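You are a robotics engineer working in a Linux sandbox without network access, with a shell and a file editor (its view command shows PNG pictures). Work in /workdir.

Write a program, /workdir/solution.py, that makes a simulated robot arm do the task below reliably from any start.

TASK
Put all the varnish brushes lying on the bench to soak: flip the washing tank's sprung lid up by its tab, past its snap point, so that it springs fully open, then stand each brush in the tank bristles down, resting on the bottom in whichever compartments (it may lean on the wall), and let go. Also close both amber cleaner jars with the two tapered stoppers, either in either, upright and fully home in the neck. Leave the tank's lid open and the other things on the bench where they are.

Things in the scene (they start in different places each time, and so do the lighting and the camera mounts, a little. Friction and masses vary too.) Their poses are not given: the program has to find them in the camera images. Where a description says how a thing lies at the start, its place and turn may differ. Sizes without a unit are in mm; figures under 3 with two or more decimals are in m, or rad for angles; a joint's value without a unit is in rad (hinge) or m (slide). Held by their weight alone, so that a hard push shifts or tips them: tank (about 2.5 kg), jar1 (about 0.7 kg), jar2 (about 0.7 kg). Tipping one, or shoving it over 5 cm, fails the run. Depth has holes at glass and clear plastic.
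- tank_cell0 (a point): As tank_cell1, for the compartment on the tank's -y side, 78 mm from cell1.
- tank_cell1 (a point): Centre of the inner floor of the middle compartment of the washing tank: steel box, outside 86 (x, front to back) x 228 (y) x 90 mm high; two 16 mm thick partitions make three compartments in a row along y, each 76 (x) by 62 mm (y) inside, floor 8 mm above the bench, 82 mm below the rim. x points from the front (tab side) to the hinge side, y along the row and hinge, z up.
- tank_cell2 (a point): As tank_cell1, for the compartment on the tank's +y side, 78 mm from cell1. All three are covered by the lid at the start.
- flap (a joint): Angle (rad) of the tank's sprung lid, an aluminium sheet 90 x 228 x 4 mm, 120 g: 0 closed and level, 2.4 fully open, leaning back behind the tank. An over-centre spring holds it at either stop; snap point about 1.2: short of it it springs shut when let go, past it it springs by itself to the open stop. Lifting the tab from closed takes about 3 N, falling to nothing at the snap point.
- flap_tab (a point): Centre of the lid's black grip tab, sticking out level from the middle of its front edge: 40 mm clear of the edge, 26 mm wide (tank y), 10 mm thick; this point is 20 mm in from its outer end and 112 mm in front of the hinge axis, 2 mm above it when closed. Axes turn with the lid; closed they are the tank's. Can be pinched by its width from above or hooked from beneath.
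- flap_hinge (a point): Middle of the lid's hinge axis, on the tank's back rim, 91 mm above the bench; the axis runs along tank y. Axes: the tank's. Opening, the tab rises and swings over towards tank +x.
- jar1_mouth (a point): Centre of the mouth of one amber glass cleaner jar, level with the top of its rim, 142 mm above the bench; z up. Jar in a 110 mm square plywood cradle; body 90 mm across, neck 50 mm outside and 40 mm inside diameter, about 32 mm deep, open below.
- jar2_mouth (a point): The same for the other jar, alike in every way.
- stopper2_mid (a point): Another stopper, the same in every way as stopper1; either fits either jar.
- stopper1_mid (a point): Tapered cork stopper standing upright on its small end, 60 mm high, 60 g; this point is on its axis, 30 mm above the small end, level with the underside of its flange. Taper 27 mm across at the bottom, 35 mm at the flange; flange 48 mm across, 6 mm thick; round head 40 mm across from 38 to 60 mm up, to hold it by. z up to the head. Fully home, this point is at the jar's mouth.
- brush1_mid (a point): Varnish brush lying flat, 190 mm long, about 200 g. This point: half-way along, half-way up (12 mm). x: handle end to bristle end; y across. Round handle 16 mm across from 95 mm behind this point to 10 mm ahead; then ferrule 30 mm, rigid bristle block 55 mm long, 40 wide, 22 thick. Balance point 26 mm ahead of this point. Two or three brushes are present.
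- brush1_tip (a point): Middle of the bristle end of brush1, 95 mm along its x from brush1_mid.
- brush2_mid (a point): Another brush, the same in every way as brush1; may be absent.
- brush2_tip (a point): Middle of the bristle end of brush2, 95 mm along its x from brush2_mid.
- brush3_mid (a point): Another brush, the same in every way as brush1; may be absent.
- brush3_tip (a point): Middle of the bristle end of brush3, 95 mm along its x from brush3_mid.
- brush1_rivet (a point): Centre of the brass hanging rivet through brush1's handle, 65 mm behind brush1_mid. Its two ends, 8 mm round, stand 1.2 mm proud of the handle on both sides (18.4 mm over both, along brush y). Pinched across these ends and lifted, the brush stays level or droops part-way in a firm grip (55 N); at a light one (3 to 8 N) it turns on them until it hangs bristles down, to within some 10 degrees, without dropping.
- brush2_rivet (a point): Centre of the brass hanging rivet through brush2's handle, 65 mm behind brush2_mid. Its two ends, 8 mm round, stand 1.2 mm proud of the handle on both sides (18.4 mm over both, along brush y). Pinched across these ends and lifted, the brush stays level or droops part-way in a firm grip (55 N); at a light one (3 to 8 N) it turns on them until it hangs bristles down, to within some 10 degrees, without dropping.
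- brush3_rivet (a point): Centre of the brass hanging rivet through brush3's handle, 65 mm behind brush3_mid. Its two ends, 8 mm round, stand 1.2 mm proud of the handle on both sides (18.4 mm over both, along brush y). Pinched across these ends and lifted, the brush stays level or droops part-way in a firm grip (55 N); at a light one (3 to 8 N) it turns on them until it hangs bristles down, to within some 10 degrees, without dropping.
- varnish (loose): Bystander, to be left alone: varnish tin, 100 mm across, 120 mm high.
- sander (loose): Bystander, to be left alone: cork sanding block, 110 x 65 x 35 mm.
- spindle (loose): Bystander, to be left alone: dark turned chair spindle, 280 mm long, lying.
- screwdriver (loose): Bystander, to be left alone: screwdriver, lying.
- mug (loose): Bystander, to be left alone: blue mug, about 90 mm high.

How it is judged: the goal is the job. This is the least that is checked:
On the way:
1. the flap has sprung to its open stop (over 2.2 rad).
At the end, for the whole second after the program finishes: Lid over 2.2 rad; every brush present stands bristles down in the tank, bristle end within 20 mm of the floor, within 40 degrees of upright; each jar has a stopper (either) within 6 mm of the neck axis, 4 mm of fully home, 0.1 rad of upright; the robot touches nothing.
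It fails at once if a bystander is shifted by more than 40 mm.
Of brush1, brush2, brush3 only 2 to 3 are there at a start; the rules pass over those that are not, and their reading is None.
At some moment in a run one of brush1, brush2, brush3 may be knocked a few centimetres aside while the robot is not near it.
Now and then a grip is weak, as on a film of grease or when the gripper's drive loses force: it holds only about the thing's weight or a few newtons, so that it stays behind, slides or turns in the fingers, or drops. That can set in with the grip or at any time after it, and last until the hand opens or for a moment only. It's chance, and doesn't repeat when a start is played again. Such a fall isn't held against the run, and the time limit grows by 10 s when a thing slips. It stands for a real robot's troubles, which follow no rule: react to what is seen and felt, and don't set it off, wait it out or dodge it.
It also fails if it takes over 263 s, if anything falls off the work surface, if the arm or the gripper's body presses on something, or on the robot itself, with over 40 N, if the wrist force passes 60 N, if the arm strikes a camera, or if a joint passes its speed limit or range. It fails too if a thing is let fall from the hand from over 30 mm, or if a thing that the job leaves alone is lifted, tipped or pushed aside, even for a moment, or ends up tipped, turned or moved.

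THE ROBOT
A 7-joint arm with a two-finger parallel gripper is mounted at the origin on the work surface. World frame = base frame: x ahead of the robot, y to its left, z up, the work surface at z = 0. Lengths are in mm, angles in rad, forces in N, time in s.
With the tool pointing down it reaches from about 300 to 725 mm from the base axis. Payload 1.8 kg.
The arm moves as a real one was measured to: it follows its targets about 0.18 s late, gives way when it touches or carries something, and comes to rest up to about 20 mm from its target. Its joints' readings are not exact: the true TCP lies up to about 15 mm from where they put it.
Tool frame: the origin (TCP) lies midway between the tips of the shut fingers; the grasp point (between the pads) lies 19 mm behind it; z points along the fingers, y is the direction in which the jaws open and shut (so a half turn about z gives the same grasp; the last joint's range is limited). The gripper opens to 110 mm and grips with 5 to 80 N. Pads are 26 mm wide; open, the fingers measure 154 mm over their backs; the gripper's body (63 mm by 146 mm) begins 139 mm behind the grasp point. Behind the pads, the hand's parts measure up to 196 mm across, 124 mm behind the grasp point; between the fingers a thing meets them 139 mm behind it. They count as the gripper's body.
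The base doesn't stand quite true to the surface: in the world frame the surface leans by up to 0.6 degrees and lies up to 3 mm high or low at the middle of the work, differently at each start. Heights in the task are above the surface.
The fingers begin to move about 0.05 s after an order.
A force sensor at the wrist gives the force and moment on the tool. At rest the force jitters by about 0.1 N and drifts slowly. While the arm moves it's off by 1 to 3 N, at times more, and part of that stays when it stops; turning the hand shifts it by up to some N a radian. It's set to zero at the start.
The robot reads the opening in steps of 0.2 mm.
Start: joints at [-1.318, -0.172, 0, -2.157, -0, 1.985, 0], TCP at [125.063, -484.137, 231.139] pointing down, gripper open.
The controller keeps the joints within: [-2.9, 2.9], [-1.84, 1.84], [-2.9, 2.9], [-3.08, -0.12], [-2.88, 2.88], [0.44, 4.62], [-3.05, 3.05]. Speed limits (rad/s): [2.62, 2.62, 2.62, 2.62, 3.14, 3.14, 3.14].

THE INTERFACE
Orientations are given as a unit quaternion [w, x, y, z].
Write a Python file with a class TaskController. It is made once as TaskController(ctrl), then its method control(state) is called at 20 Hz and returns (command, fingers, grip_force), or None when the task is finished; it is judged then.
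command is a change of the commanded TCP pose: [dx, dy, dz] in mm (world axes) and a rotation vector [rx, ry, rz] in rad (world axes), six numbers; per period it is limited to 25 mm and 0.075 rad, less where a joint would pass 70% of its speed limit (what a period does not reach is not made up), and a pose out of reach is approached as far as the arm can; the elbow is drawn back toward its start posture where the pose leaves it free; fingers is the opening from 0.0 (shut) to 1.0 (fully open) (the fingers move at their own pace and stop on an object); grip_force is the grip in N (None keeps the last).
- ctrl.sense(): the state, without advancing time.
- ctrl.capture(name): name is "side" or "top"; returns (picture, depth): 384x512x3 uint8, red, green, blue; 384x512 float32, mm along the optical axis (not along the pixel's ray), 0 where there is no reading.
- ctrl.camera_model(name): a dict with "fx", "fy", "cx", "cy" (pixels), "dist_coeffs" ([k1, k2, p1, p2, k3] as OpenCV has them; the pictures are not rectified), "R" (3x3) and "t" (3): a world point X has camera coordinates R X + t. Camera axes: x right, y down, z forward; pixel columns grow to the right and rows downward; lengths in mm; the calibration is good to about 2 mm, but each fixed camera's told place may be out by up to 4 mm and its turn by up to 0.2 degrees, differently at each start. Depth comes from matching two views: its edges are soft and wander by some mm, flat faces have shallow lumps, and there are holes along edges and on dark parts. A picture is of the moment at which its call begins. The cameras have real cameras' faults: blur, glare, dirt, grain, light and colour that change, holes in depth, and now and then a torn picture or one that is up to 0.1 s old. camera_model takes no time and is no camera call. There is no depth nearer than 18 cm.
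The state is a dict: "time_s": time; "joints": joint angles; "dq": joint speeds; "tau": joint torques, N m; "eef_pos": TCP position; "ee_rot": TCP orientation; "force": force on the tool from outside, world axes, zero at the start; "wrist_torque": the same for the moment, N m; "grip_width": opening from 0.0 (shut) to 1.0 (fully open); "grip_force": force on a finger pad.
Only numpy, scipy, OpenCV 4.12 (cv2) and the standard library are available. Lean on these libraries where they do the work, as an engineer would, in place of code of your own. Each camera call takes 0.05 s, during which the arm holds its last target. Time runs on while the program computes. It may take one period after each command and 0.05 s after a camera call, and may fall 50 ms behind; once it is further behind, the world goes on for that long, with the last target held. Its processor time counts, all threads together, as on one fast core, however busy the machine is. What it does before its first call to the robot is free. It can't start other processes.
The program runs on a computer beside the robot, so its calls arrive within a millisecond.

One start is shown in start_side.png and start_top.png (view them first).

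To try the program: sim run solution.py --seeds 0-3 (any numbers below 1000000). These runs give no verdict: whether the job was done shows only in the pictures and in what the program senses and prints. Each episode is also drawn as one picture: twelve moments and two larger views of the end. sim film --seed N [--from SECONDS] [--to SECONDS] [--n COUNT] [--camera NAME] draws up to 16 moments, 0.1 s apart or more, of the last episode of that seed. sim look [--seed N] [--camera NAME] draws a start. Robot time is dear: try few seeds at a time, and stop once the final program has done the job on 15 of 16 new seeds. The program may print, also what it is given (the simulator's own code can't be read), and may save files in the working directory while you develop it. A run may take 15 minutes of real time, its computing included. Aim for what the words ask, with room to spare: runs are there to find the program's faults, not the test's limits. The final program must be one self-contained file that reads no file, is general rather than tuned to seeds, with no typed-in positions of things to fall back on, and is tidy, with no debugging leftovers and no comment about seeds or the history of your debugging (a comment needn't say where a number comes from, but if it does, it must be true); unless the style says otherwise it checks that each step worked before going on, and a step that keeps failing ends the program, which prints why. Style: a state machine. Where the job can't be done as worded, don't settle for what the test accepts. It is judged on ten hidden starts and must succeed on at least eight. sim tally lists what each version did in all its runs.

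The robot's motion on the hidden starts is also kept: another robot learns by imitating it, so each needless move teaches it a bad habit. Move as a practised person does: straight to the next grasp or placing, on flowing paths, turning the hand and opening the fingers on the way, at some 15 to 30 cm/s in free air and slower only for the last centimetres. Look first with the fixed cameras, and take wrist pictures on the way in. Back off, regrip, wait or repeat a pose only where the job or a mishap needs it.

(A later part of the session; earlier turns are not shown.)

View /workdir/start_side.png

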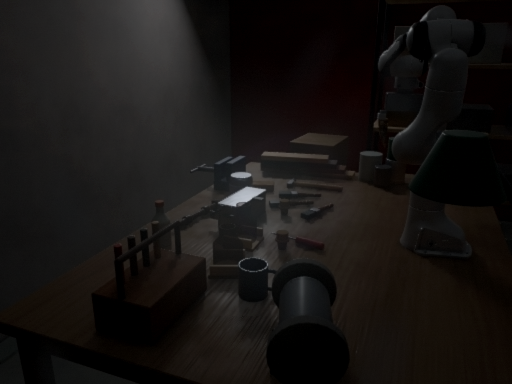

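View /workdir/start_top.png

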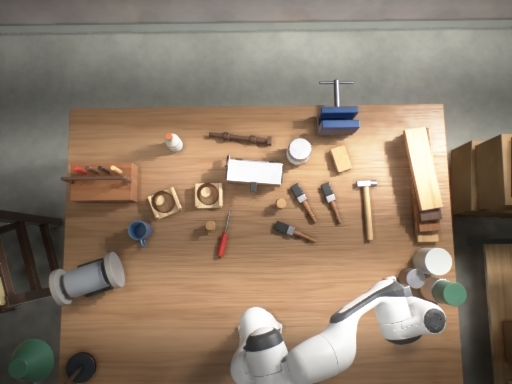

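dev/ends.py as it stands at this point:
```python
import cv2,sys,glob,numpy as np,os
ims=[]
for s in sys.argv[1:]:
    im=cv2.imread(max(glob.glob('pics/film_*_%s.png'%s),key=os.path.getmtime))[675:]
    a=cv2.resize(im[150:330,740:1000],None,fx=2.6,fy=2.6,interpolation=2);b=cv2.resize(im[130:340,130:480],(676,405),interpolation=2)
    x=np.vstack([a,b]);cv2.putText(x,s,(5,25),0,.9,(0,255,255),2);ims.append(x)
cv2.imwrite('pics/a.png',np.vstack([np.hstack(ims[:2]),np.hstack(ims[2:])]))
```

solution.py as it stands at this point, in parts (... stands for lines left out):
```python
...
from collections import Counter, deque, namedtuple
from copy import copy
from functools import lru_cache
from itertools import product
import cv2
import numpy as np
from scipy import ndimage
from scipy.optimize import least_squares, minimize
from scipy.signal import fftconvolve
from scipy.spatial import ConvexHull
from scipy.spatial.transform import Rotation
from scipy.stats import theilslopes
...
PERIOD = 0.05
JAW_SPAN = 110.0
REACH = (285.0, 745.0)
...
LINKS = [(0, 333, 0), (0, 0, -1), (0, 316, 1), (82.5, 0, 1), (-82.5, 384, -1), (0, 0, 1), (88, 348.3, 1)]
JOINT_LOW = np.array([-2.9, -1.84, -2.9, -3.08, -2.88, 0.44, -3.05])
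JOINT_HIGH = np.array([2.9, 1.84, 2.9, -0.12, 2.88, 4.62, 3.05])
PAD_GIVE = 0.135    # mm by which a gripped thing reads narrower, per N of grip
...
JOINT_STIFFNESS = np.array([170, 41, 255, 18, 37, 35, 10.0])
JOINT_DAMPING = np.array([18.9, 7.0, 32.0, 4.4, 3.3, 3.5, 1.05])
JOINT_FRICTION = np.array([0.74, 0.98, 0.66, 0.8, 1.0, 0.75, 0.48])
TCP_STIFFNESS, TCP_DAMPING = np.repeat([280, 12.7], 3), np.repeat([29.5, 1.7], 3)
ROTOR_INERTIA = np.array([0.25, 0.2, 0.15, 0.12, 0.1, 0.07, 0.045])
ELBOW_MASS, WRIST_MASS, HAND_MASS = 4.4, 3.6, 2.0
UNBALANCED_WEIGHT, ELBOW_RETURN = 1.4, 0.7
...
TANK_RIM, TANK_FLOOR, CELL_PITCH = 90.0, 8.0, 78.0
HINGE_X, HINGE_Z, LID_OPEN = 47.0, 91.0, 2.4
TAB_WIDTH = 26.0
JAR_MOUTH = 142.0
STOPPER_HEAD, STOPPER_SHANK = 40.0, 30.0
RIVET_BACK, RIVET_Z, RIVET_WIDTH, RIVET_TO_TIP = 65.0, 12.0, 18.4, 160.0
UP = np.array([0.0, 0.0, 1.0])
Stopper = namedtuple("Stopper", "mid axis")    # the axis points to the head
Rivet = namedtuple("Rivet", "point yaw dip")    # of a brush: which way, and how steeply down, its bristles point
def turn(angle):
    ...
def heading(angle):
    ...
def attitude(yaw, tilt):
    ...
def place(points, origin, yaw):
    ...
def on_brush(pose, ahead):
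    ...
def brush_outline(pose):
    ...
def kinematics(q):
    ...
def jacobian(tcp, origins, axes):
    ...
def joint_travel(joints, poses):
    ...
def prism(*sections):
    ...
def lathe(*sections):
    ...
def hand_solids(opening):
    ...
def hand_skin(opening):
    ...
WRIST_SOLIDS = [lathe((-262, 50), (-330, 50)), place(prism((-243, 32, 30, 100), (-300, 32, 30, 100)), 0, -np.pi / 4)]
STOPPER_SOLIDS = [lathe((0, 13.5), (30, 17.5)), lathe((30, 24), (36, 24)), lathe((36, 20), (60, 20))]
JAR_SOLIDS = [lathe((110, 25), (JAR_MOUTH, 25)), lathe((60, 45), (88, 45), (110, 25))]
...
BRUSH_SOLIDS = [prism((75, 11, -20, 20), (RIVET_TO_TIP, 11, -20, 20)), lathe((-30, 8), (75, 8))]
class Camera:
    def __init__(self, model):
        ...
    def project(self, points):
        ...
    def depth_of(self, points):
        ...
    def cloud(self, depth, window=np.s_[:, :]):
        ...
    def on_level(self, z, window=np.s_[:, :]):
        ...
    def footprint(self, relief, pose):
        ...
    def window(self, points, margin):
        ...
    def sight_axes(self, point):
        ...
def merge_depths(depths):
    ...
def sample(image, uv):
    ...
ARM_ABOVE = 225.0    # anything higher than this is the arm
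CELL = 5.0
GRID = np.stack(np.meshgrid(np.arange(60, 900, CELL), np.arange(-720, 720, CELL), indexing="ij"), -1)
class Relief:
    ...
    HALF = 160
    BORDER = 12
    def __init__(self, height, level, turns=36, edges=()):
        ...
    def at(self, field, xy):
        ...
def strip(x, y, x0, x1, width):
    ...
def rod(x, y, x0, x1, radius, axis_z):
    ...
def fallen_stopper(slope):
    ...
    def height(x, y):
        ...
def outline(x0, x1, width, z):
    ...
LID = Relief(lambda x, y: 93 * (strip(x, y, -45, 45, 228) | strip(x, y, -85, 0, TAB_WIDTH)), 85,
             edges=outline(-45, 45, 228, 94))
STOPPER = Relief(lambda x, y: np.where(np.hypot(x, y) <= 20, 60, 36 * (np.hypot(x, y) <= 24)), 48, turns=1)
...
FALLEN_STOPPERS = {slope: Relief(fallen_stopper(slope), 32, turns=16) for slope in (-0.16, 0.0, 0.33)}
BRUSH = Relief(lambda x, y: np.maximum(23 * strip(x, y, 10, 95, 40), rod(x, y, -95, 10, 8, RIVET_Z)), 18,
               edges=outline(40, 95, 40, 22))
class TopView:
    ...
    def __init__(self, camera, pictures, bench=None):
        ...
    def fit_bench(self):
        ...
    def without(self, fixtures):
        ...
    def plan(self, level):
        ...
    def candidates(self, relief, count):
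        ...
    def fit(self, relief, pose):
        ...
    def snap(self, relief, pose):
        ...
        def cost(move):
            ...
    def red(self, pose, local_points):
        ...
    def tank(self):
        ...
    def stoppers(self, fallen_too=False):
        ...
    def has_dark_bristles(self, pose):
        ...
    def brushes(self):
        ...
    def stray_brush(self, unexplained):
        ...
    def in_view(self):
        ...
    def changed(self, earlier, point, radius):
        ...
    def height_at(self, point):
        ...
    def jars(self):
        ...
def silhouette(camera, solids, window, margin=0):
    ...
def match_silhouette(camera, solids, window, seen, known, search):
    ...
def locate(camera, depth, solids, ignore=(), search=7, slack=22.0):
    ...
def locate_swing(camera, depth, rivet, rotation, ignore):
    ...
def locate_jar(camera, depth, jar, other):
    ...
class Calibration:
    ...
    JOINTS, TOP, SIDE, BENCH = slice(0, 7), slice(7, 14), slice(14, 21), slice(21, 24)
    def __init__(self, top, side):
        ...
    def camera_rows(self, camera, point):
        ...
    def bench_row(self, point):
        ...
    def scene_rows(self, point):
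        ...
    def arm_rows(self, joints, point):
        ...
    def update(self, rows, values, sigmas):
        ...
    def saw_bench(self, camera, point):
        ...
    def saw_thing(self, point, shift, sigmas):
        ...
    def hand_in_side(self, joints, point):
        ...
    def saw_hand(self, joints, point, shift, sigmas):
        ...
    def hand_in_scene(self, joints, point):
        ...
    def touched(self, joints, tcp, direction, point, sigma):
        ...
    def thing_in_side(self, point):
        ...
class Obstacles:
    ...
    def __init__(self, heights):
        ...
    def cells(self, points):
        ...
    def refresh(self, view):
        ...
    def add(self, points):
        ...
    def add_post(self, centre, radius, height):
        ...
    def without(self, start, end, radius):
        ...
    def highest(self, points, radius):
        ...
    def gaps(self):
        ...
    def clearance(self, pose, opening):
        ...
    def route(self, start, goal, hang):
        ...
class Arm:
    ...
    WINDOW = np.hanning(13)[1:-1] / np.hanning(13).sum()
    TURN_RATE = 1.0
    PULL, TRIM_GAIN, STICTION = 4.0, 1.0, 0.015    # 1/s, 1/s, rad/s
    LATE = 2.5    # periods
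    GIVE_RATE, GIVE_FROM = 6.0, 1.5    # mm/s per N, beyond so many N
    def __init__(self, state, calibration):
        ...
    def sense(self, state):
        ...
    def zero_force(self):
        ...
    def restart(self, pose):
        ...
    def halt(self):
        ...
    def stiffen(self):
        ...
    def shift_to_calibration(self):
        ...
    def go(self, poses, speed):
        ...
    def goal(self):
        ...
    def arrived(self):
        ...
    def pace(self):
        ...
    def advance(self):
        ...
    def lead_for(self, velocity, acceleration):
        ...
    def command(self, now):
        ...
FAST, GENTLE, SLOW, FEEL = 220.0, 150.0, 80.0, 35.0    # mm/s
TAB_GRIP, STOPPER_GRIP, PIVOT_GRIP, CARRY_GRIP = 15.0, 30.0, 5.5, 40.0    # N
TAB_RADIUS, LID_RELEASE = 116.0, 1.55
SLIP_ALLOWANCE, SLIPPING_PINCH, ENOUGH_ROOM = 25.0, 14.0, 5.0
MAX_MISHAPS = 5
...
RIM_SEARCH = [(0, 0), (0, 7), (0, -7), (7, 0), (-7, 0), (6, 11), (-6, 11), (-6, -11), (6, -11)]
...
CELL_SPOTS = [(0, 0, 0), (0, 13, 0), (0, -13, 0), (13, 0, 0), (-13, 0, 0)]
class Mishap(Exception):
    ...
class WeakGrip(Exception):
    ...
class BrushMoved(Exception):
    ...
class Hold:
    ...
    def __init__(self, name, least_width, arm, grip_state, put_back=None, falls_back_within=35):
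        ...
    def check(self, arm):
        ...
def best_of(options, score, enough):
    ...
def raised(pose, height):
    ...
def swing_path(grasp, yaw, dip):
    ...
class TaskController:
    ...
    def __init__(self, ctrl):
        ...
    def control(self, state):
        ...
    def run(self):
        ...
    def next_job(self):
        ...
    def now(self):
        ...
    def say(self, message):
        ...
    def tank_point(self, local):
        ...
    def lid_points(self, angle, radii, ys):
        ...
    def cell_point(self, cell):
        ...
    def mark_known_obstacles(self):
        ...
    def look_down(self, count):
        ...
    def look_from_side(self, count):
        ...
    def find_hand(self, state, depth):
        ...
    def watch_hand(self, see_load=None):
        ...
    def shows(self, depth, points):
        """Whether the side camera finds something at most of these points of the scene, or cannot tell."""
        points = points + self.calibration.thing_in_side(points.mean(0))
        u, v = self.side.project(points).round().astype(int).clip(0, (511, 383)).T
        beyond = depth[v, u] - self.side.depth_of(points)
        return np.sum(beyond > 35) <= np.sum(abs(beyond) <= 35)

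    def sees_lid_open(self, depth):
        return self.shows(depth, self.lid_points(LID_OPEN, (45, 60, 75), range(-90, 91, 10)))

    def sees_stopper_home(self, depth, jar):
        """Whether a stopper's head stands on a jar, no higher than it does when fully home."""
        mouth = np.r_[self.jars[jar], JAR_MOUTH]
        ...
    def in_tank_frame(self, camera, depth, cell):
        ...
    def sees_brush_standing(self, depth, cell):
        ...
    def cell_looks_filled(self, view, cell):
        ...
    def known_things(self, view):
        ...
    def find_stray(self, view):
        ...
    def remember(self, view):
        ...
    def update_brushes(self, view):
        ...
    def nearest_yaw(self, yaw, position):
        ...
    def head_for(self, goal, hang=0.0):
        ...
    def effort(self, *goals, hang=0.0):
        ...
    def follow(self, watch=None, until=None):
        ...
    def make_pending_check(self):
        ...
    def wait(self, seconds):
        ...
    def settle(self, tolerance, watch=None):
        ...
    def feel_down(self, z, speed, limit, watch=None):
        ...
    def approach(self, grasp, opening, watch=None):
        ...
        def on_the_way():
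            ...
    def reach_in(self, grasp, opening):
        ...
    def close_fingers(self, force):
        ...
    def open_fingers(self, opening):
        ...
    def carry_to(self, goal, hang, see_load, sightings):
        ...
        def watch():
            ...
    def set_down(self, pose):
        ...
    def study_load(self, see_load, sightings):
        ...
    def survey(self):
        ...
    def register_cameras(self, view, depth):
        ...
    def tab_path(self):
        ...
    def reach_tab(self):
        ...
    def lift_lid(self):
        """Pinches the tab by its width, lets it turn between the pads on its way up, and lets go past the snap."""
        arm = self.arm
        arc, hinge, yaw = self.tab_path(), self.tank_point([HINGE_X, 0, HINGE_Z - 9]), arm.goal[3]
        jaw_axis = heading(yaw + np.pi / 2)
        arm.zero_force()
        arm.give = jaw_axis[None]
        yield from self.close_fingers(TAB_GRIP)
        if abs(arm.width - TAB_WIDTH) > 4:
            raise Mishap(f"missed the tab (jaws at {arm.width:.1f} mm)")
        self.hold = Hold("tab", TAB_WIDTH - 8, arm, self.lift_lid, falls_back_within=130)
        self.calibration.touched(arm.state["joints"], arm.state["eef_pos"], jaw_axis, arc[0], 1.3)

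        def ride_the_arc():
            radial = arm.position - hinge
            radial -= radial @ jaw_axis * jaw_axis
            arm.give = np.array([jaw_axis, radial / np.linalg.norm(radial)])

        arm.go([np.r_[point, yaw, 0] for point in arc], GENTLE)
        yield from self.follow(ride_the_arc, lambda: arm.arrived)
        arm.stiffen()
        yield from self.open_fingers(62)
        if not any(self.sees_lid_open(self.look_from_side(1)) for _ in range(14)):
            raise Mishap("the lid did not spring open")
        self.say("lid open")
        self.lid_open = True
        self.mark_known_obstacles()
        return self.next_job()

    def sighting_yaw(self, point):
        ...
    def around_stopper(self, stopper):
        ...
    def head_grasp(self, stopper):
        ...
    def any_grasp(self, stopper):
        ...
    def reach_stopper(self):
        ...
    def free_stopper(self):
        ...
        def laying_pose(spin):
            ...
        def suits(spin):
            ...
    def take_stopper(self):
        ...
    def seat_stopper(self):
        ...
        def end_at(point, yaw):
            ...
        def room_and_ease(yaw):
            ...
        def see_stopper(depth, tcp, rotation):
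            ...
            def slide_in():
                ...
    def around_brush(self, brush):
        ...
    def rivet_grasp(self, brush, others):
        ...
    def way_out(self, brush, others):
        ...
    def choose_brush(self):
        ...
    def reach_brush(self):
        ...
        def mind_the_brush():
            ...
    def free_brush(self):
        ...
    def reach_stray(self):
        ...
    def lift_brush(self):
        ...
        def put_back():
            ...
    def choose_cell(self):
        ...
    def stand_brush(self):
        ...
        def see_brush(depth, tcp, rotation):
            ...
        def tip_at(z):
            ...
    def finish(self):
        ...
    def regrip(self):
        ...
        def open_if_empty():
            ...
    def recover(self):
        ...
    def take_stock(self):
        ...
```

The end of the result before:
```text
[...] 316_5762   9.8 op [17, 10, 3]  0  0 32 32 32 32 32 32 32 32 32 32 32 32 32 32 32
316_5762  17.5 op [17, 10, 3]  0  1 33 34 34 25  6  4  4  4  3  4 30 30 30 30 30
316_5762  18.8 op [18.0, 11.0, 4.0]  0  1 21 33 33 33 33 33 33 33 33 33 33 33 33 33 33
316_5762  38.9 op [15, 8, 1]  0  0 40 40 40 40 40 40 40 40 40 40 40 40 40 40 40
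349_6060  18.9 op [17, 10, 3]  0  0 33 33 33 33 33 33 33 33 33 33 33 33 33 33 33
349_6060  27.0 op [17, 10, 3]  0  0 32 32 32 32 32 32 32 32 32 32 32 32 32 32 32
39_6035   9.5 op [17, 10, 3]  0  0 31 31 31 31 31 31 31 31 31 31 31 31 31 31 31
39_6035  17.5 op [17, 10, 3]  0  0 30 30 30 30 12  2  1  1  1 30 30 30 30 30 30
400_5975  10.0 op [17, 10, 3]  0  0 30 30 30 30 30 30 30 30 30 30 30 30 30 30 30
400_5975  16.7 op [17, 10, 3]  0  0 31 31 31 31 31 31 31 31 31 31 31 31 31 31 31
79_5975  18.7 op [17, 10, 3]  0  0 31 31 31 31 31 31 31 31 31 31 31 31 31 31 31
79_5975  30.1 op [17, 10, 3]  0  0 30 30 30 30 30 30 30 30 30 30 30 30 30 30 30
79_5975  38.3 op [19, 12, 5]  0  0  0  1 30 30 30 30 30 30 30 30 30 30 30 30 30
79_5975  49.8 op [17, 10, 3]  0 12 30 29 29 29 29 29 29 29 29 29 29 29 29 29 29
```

```bash
cd /workdir && sim run solution.py --seeds 124-127 2>&1 | cut -c1-200; sim tally | tail -1;  python dev/ends.py 124 125 126 127
```

View /workdir/pics/a.png

```text
seed 124: ran (42.02 s, 0.57 s of it while the program computed)
  peaks (forces smoothed over 0.04 s; joint_speed as a share of its limit): {'wrist_N': 11.16, 'joint_speed': 0.41}
  printed:
      0.07 s  found 1 tank, 2 jars, 2 stoppers, 2 brushes
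      7.33 s  lid open
     13.88 s  stopper seated
     20.38 s  stopper seated
     29.53 s  brush standing
     39.57 s  brush standing
     40.57 s  done: lid open, 2 jars closed, 2 brushes in the tank
seed 125: ran (43.48 s, 0.58 s of it while the program computed)
  peaks (forces smoothed over 0.04 s; joint_speed as a share of its limit): {'wrist_N': 7.34, 'joint_speed': 0.48}
  printed:
      0.06 s  found 1 tank, 2 jars, 2 stoppers, 2 brushes
      7.14 s  lid open
     13.59 s  stopper seated
     19.84 s  stopper seated
     29.97 s  brush standing
     34.48 s  lift_brush: weak grip on the brush
     41.03 s  brush standing
     42.03 s  done: lid open, 2 jars closed, 2 brushes in the tank
seed 126: ran (57.3 s, 1.05 s of it while the program computed)
  peaks (forces smoothed over 0.04 s; joint_speed as a share of its limit): {'wrist_N': 9.16, 'joint_speed': 0.38}
  printed:
      0.07 s  found 1 tank, 2 jars, 2 stoppers, 3 brushes
      7.71 s  lid open
     14.26 s  stopper seated
     18.46 s  seat_stopper: weak grip on the stopper
     23.76 s  stopper seated
     34.20 s  brush standing
     43.19 s  brush standing
     54.71 s  brush standing
     55.85 s  done: lid open, 2 jars closed, 3 brushes in the tank
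seed 127: ran (55.59 s, 0.79 s of it while the program computed)
  peaks (forces smoothed over 0.04 s; joint_speed as a share of its limit): {'wrist_N': 15.21, 'joint_speed': 0.46}
  printed:
      0.07 s  found 1 tank, 2 jars, 2 stoppers, 3 brushes
      7.55 s  lid open
     14.50 s  stopper seated
     21.40 s  stopper seated
     31.93 s  brush standing
     41.63 s  brush standing
     53.07 s  brush standing
     54.14 s  done: lid open, 2 jars closed, 3 brushes in the tank
seed 124 drawn, picture: /workdir/pics/film_79_124.png
seed 125 drawn, picture: /workdir/pics/film_79_125.png
seed 126 drawn, picture: /workdir/pics/film_79_126.png
seed 127 drawn, picture: /workdir/pics/film_79_127.png
4 run
version 14, solution.py as it stands: 8 runs, on seeds 120-127; peak wrist force 15 N, highest fall 1 mm, largest shift of a thing to be left alone 0 mm
```

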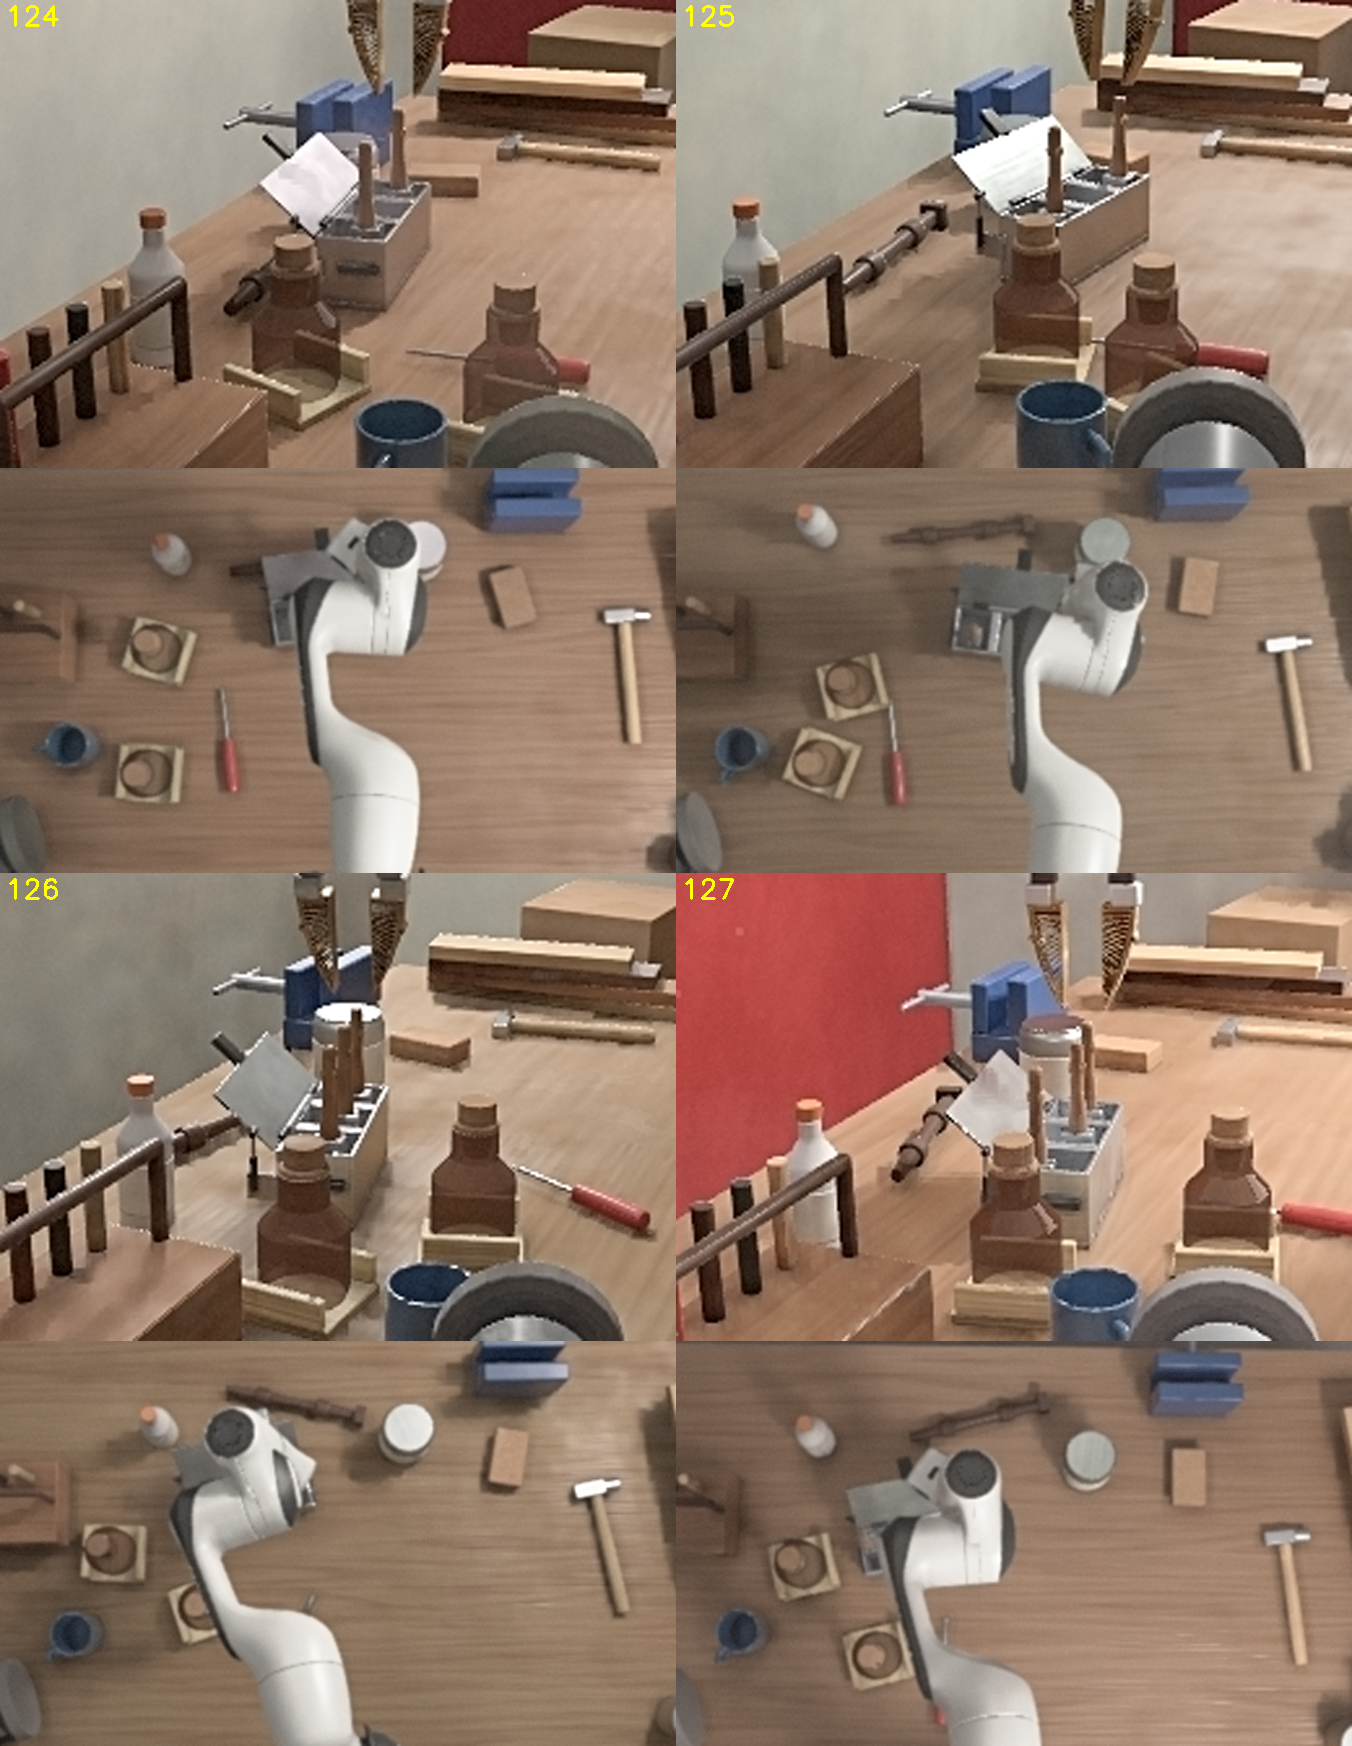

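```bash
cd /workdir && sim run solution.py --seeds 128-131 2>&1 | cut -c1-200; sim tally | tail -1;  python dev/ends.py 128 129 130 131
```

View /workdir/pics/a.png

```text
seed 128: ran (48.32 s, 0.82 s of it while the program computed)
  peaks (forces smoothed over 0.04 s; joint_speed as a share of its limit): {'wrist_N': 7.97, 'joint_speed': 0.36}
  printed:
      0.06 s  found 1 tank, 2 jars, 2 stoppers, 2 brushes
      7.49 s  lid open
     13.99 s  stopper seated
     22.49 s  stopper seated
     27.87 s  lift_brush: weak grip on the brush
     35.82 s  brush standing
     45.75 s  brush standing
     46.87 s  done: lid open, 2 jars closed, 2 brushes in the tank
seed 129: ran (43.55 s, 0.6 s of it while the program computed)
  peaks (forces smoothed over 0.04 s; joint_speed as a share of its limit): {'wrist_N': 9.63, 'joint_speed': 0.35}
  printed:
      0.00 s  found 1 tank, 2 jars, 2 stoppers, 2 brushes
      7.27 s  lid open
     13.32 s  stopper seated
     20.92 s  stopper seated
     32.42 s  brush standing
     41.05 s  brush standing
     42.10 s  done: lid open, 2 jars closed, 2 brushes in the tank
seed 130: ran (44.16 s, 0.61 s of it while the program computed)
  peaks (forces smoothed over 0.04 s; joint_speed as a share of its limit): {'wrist_N': 8.47, 'joint_speed': 0.48}
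  printed:
      0.05 s  found 1 tank, 2 jars, 2 stoppers, 2 brushes
      7.09 s  lid open
     13.44 s  stopper seated
     21.69 s  stopper seated
     31.51 s  brush standing
     41.64 s  brush standing
     42.71 s  done: lid open, 2 jars closed, 2 brushes in the tank
seed 131: ran (53.75 s, 0.7 s of it while the program computed)
  peaks (forces smoothed over 0.04 s; joint_speed as a share of its limit): {'wrist_N': 12.18, 'joint_speed': 0.39}
  printed:
      0.06 s  found 1 tank, 2 jars, 2 stoppers, 3 brushes
      7.50 s  lid open
     13.80 s  stopper seated
     20.65 s  stopper seated
     31.40 s  brush standing
     40.64 s  brush standing
     51.24 s  brush standing
     52.30 s  done: lid open, 2 jars closed, 3 brushes in the tank
seed 128 drawn, picture: /workdir/pics/film_83_128.png
seed 129 drawn, picture: /workdir/pics/film_83_129.png
seed 130 drawn, picture: /workdir/pics/film_83_130.png
seed 131 drawn, picture: /workdir/pics/film_83_131.png
4 run
version 14, solution.py as it stands: 12 runs, on seeds 120-131; peak wrist force 15 N, highest fall 1 mm, largest shift of a thing to be left alone 0 mm
```

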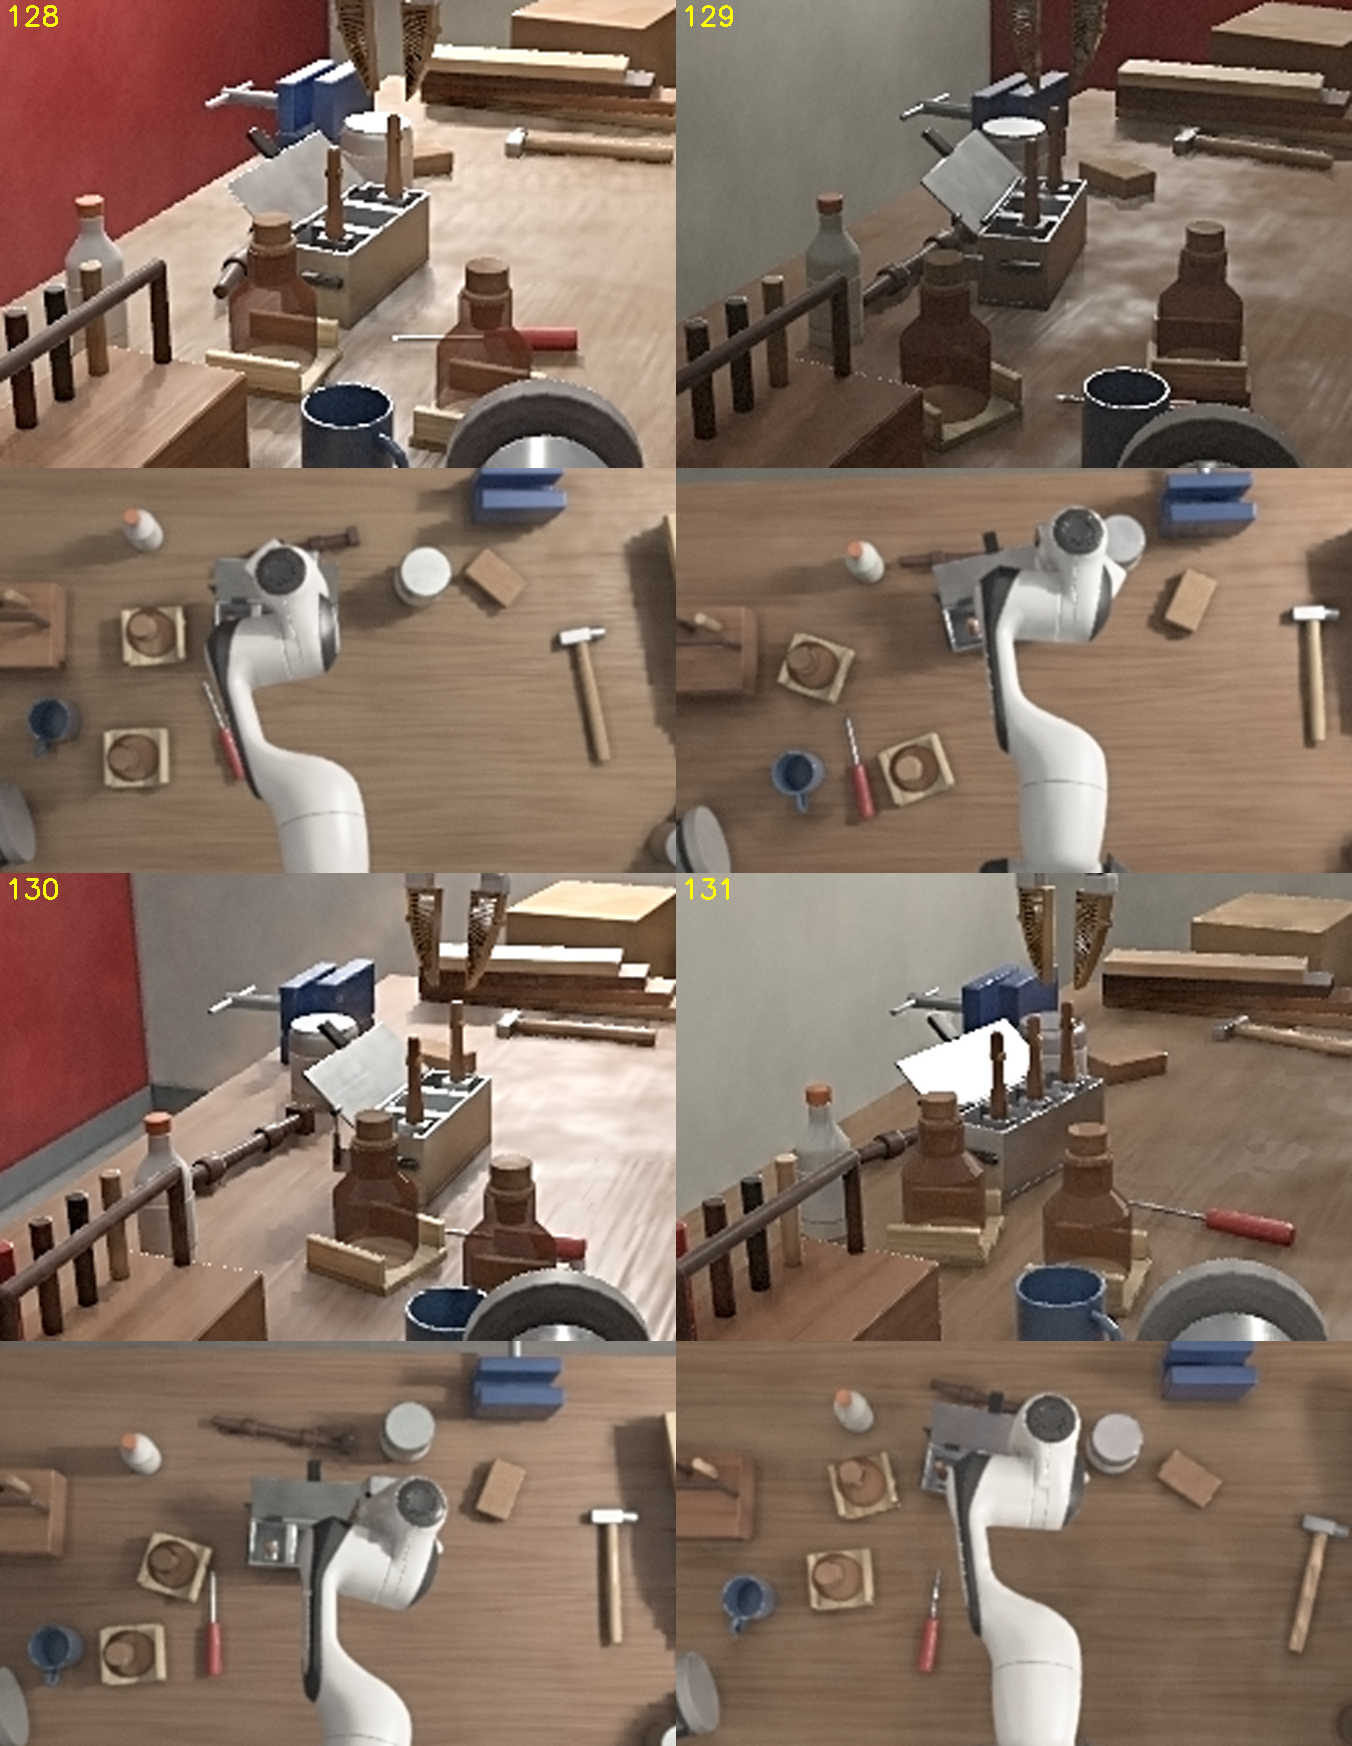

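```bash
cd /workdir && sim run solution.py --seeds 132-135 2>&1 | cut -c1-200; sim tally | tail -1;  python dev/ends.py 132 133 134 135
```

View /workdir/pics/a.png

```text
seed 132: ran (53.76 s, 0.66 s of it while the program computed)
  peaks (forces smoothed over 0.04 s; joint_speed as a share of its limit): {'wrist_N': 9.04, 'joint_speed': 0.42}
  printed:
      0.06 s  found 1 tank, 2 jars, 2 stoppers, 3 brushes
      7.76 s  lid open
     14.31 s  stopper seated
     21.71 s  stopper seated
     31.18 s  brush standing
     41.86 s  brush standing
     51.26 s  brush standing
     52.31 s  done: lid open, 2 jars closed, 3 brushes in the tank
seed 133: ran (54.82 s, 0.67 s of it while the program computed)
  peaks (forces smoothed over 0.04 s; joint_speed as a share of its limit): {'wrist_N': 11.2, 'joint_speed': 0.38}
  printed:
      0.05 s  found 1 tank, 2 jars, 2 stoppers, 3 brushes
      7.48 s  lid open
     14.23 s  stopper seated
     23.48 s  stopper seated
     33.17 s  brush standing
     42.75 s  brush standing
     52.30 s  brush standing
     53.37 s  done: lid open, 2 jars closed, 3 brushes in the tank
seed 134: ran (44.42 s, 0.57 s of it while the program computed)
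  peaks (forces smoothed over 0.04 s; joint_speed as a share of its limit): {'wrist_N': 10.59, 'joint_speed': 0.38}
  printed:
      0.00 s  found 1 tank, 2 jars, 2 stoppers, 2 brushes
      7.73 s  lid open
     13.93 s  stopper seated
     21.13 s  stopper seated
     31.22 s  brush standing
     41.92 s  brush standing
     42.97 s  done: lid open, 2 jars closed, 2 brushes in the tank
seed 135: ran (55.28 s, 0.93 s of it while the program computed)
  peaks (forces smoothed over 0.04 s; joint_speed as a share of its limit): {'wrist_N': 8.39, 'joint_speed': 0.39}
  printed:
      0.05 s  found 1 tank, 2 jars, 2 stoppers, 3 brushes
      7.35 s  lid open
     13.95 s  stopper seated
     17.60 s  the stopper slid in the fingers
     21.65 s  stopper seated
     32.11 s  brush standing
     43.36 s  brush standing
     52.83 s  brush standing
     53.83 s  done: lid open, 2 jars closed, 3 brushes in the tank
seed 132 drawn, picture: /workdir/pics/film_87_132.png
seed 133 drawn, picture: /workdir/pics/film_87_133.png
seed 134 drawn, picture: /workdir/pics/film_87_134.png
seed 135 drawn, picture: /workdir/pics/film_87_135.png
4 run
version 14, solution.py as it stands: 16 runs, on seeds 120-135; peak wrist force 15 N, highest fall 1 mm, largest shift of a thing to be left alone 0 mm
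```

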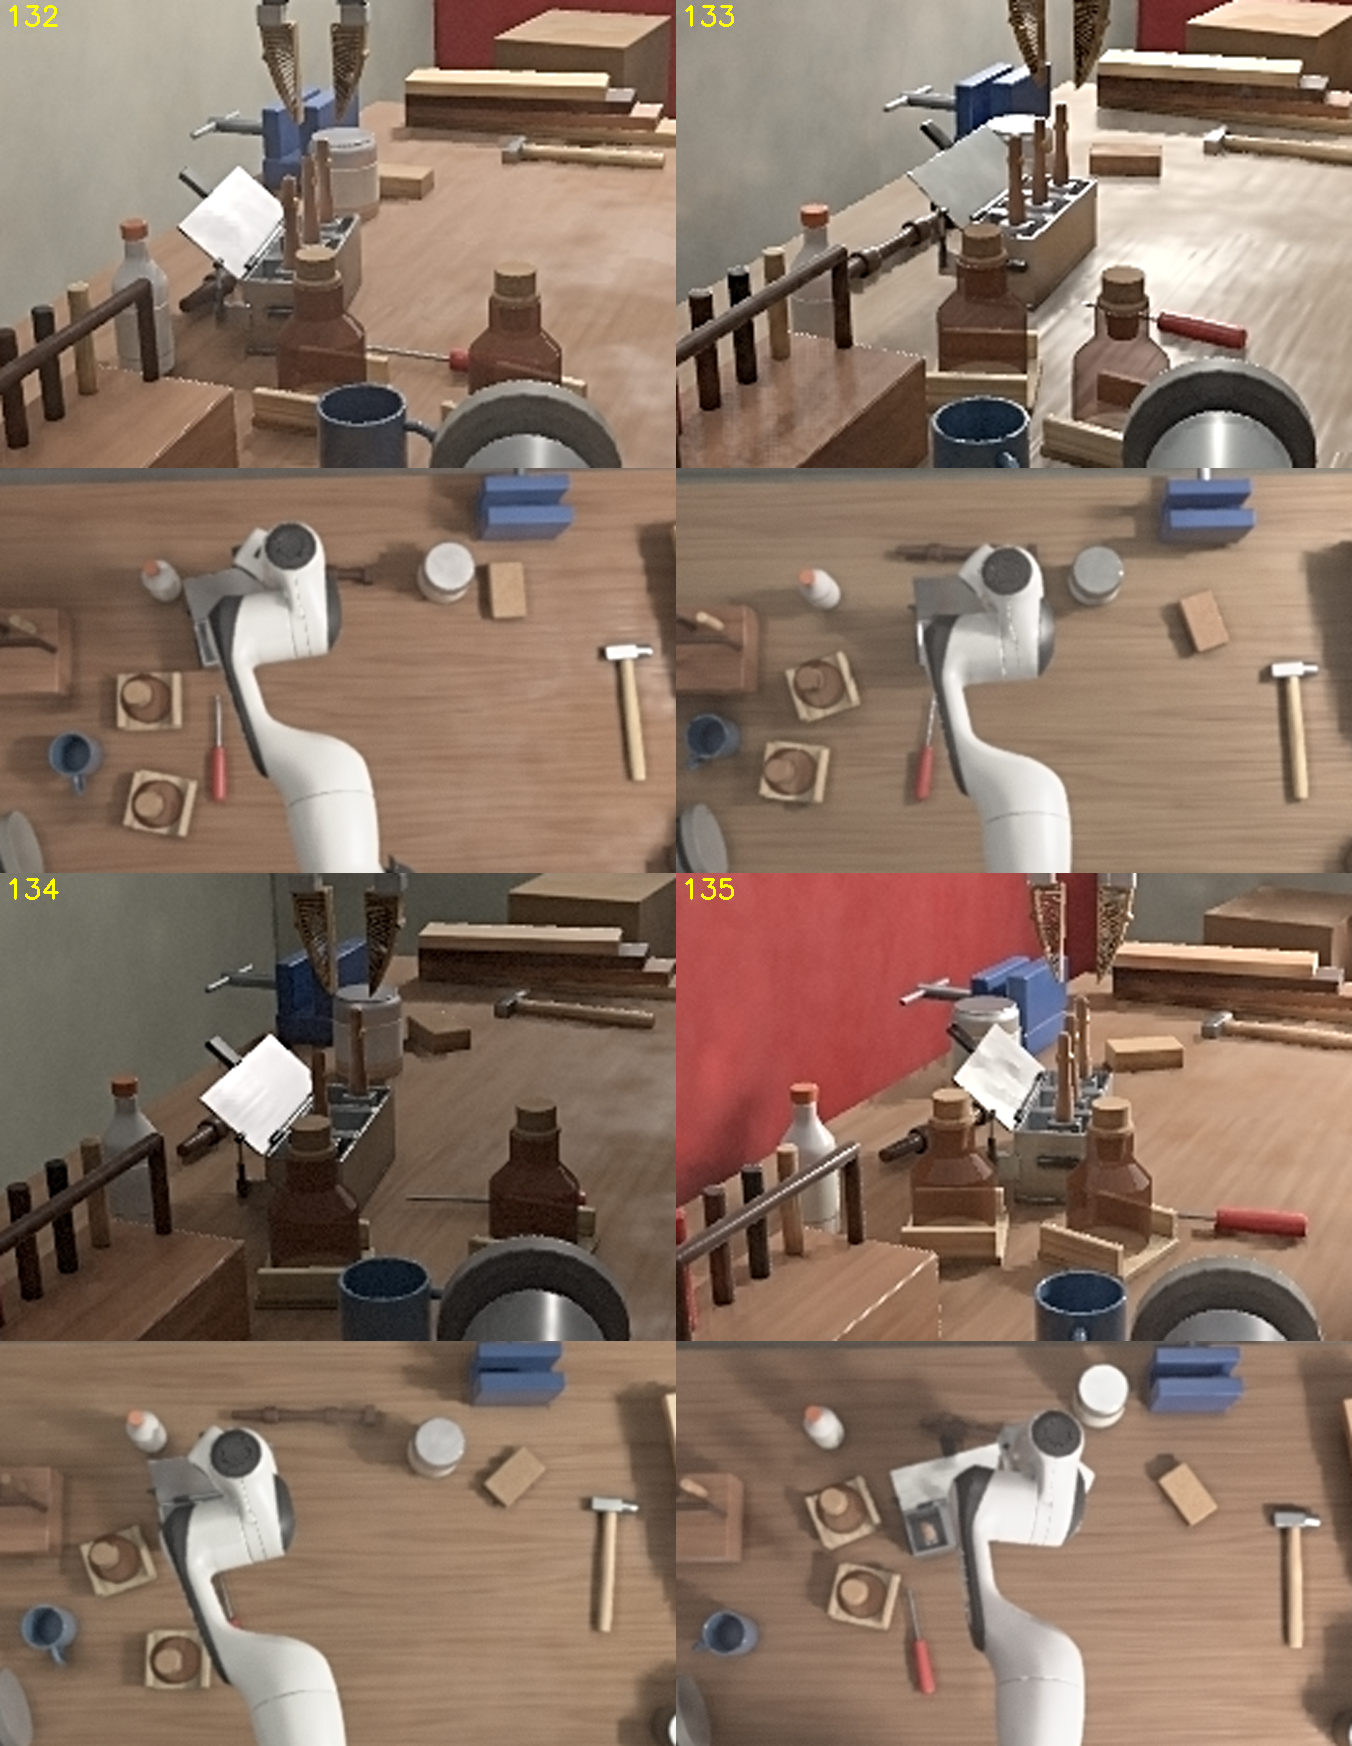

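```bash
cd /workdir && grep -n -i 'seed\|debug\|dbg\|open(\|pickle' solution.py | grep -v 'sees_lid_open('; awk 'length>120' solution.py; grep -n '^import\|^from' solution.py; sed -n '/def choose_brush/,/def reach_stray/p' solution.py; sim tally
```

```text
9:from collections import Counter, deque, namedtuple
10:from copy import copy
11:from functools import lru_cache
12:from itertools import product
14:import cv2
15:import numpy as np
16:from scipy import ndimage
17:from scipy.optimize import least_squares, minimize
18:from scipy.signal import fftconvolve
19:from scipy.spatial import ConvexHull
20:from scipy.spatial.transform import Rotation
21:from scipy.stats import theilslopes
    def choose_brush(self):
        """The nearest brush whose rivet can be got at, else one to slide out: brush, pose, opening, slide or None."""
        ways = []
        for brush in sorted(self.brushes, key=lambda b: np.linalg.norm(on_brush(b, -RIVET_BACK) - self.arm.position)):
            ways.append((brush, *self.rivet_grasp(brush, self.around_brush(brush))))
            if ways[-1][3] >= ENOUGH_ROOM + 3:
                break
        ways.sort(key=lambda way: -way[3])
        *roomiest, room = ways[0]
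        if room < ENOUGH_ROOM:
            for brush, *_ in ways:
                way_out = self.way_out(brush, self.around_brush(brush))
                if way_out:
                    return brush, *way_out
        if room < 0:
            raise Mishap("there is no room to take a brush")
        return *roomiest, None

    def reach_brush(self):
        """Brings the fingertips down either side of the brush until they feel the bench."""
        arm = self.arm
        brush, grasp, opening, slide = self.choose_brush()
        next_look = self.now + 1.3

        def mind_the_brush():
            """As long as the top camera sees it, makes sure that nothing has been moved there."""
            nonlocal next_look
            if self.now >= max(next_look, self.next_picture - 0.3):
                view = self.look_down(1)
                next_look = self.now + 0.6 if np.linalg.norm(arm.position - grasp[:3]) > 180 else np.inf
                if view.changed(self.ground, on_brush(brush, -20), 110):
                    raise BrushMoved

        try:
            yield from self.approach(grasp, opening, mind_the_brush)
        except BrushMoved:
            self.say("a brush has been moved")
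            arm.waypoints.clear()
            self.update_brushes(self.look_down(2))
            if len(self.brushes) + len(self.filled_cells) < self.brush_count:
                raise Mishap("cannot see where the brush went") from None
            return self.next_job()
        arm.go([raised(grasp, 12)], SLOW)
        if (yield from self.feel_down(-10, FEEL, 3.5, self.watch_hand)) and arm.position[2] > 10:
            raise Mishap("the fingers came down on something")
        self.calibration.touched(arm.state["joints"], arm.state["eef_pos"], UP, np.zeros(3), 1.5)
        arm.shift_to_calibration()
        arm.go([raised(arm.goal, 1.5)], FEEL)
        self.brushes = [b for b in self.brushes if b is not brush]
        self.ground[self.top.footprint(BRUSH, brush)] = np.nan
        if slide is not None:
            self.obstacles, self.target = self.around_brush(brush), (brush, opening, slide)
            return self.free_brush
        self.target = Rivet(on_brush(brush, -RIVET_BACK), brush[2], 0.0)
        return self.lift_brush

    def free_brush(self):
        """Slides a brush into the open, just clear of the bench, and lets go."""
        arm = self.arm
        (brush, opening, slide), start = self.target, arm.goal
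        end = start + np.r_[slide, 0, 0]
        yield from self.close_fingers(CARRY_GRIP)
        if arm.width < 12:
            raise Mishap(f"missed the brush (jaws at {arm.width:.1f} mm)")
        self.hold = Hold("brush", 9, arm, self.free_brush)
        arm.go([raised(start, 8), raised(end, 8), raised(end, 2)], GENTLE)
        yield from self.settle(3.0)
        yield from self.open_fingers(opening)
        self.say("brush moved into the open")
        self.brushes.append(brush + slide)
        self.obstacles.add(brush_outline(brush + slide))
        self.ground[self.top.footprint(BRUSH, brush + slide)] = np.nan
        return self.reach_brush

    def reach_stray(self):
versions 1-2: 13 runs
version 3, dev/explore.py: 2 runs, on seeds 0-1; peak wrist force 1 N, highest fall 0 mm, largest shift of a thing to be left alone 0 mm
version 4, dev/dbg.py: 1 runs, on seeds 0; peak wrist force 8 N, highest fall 0 mm, largest shift of a thing to be left alone 0 mm
version 5, dev/dbg.py: 2 runs, on seeds 0-1; peak wrist force 7 N, highest fall 0 mm, largest shift of a thing to be left alone 0 mm
version 6, dev/dbg.py: 4 runs, on seeds 1-4; peak wrist force 10 N, highest fall 0 mm, largest shift of a thing to be left alone 0 mm
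version 7, dev/drop.py: 2 runs, on seeds 5-6; peak wrist force 15 N, highest fall 81 mm, largest shift of a thing to be left alone 24 mm
version 8, dev/drop.py: 4 runs, on seeds 6-9; peak wrist force 24 N, highest fall 82 mm, largest shift of a thing to be left alone 0 mm
version 9, dev/drop.py: 2 runs, on seeds 7-8; peak wrist force 16 N, highest fall 92 mm, largest shift of a thing to be left alone 0 mm
version 10, solution.py: 4 runs, on seeds 100-103; peak wrist force 14 N, highest fall 0 mm, largest shift of a thing to be left alone 8 mm
version 11, dev/probe2.py: 31 runs, on seeds 101,200-229; peak wrist force 0 N, highest fall 0 mm, largest shift of a thing to be left alone 0 mm
version 12, dev/dbg.py: 2 runs, on seeds 101,216; peak wrist force 10 N, highest fall 42 mm, largest shift of a thing to be left alone 0 mm
version 13, solution.py: 4 runs, on seeds 110-113; peak wrist force 23 N, highest fall 0 mm, largest shift of a thing to be left alone 0 mm
version 14, solution.py as it stands: 16 runs, on seeds 120-135; peak wrist force 15 N, highest fall 1 mm, largest shift of a thing to be left alone 0 mm
```

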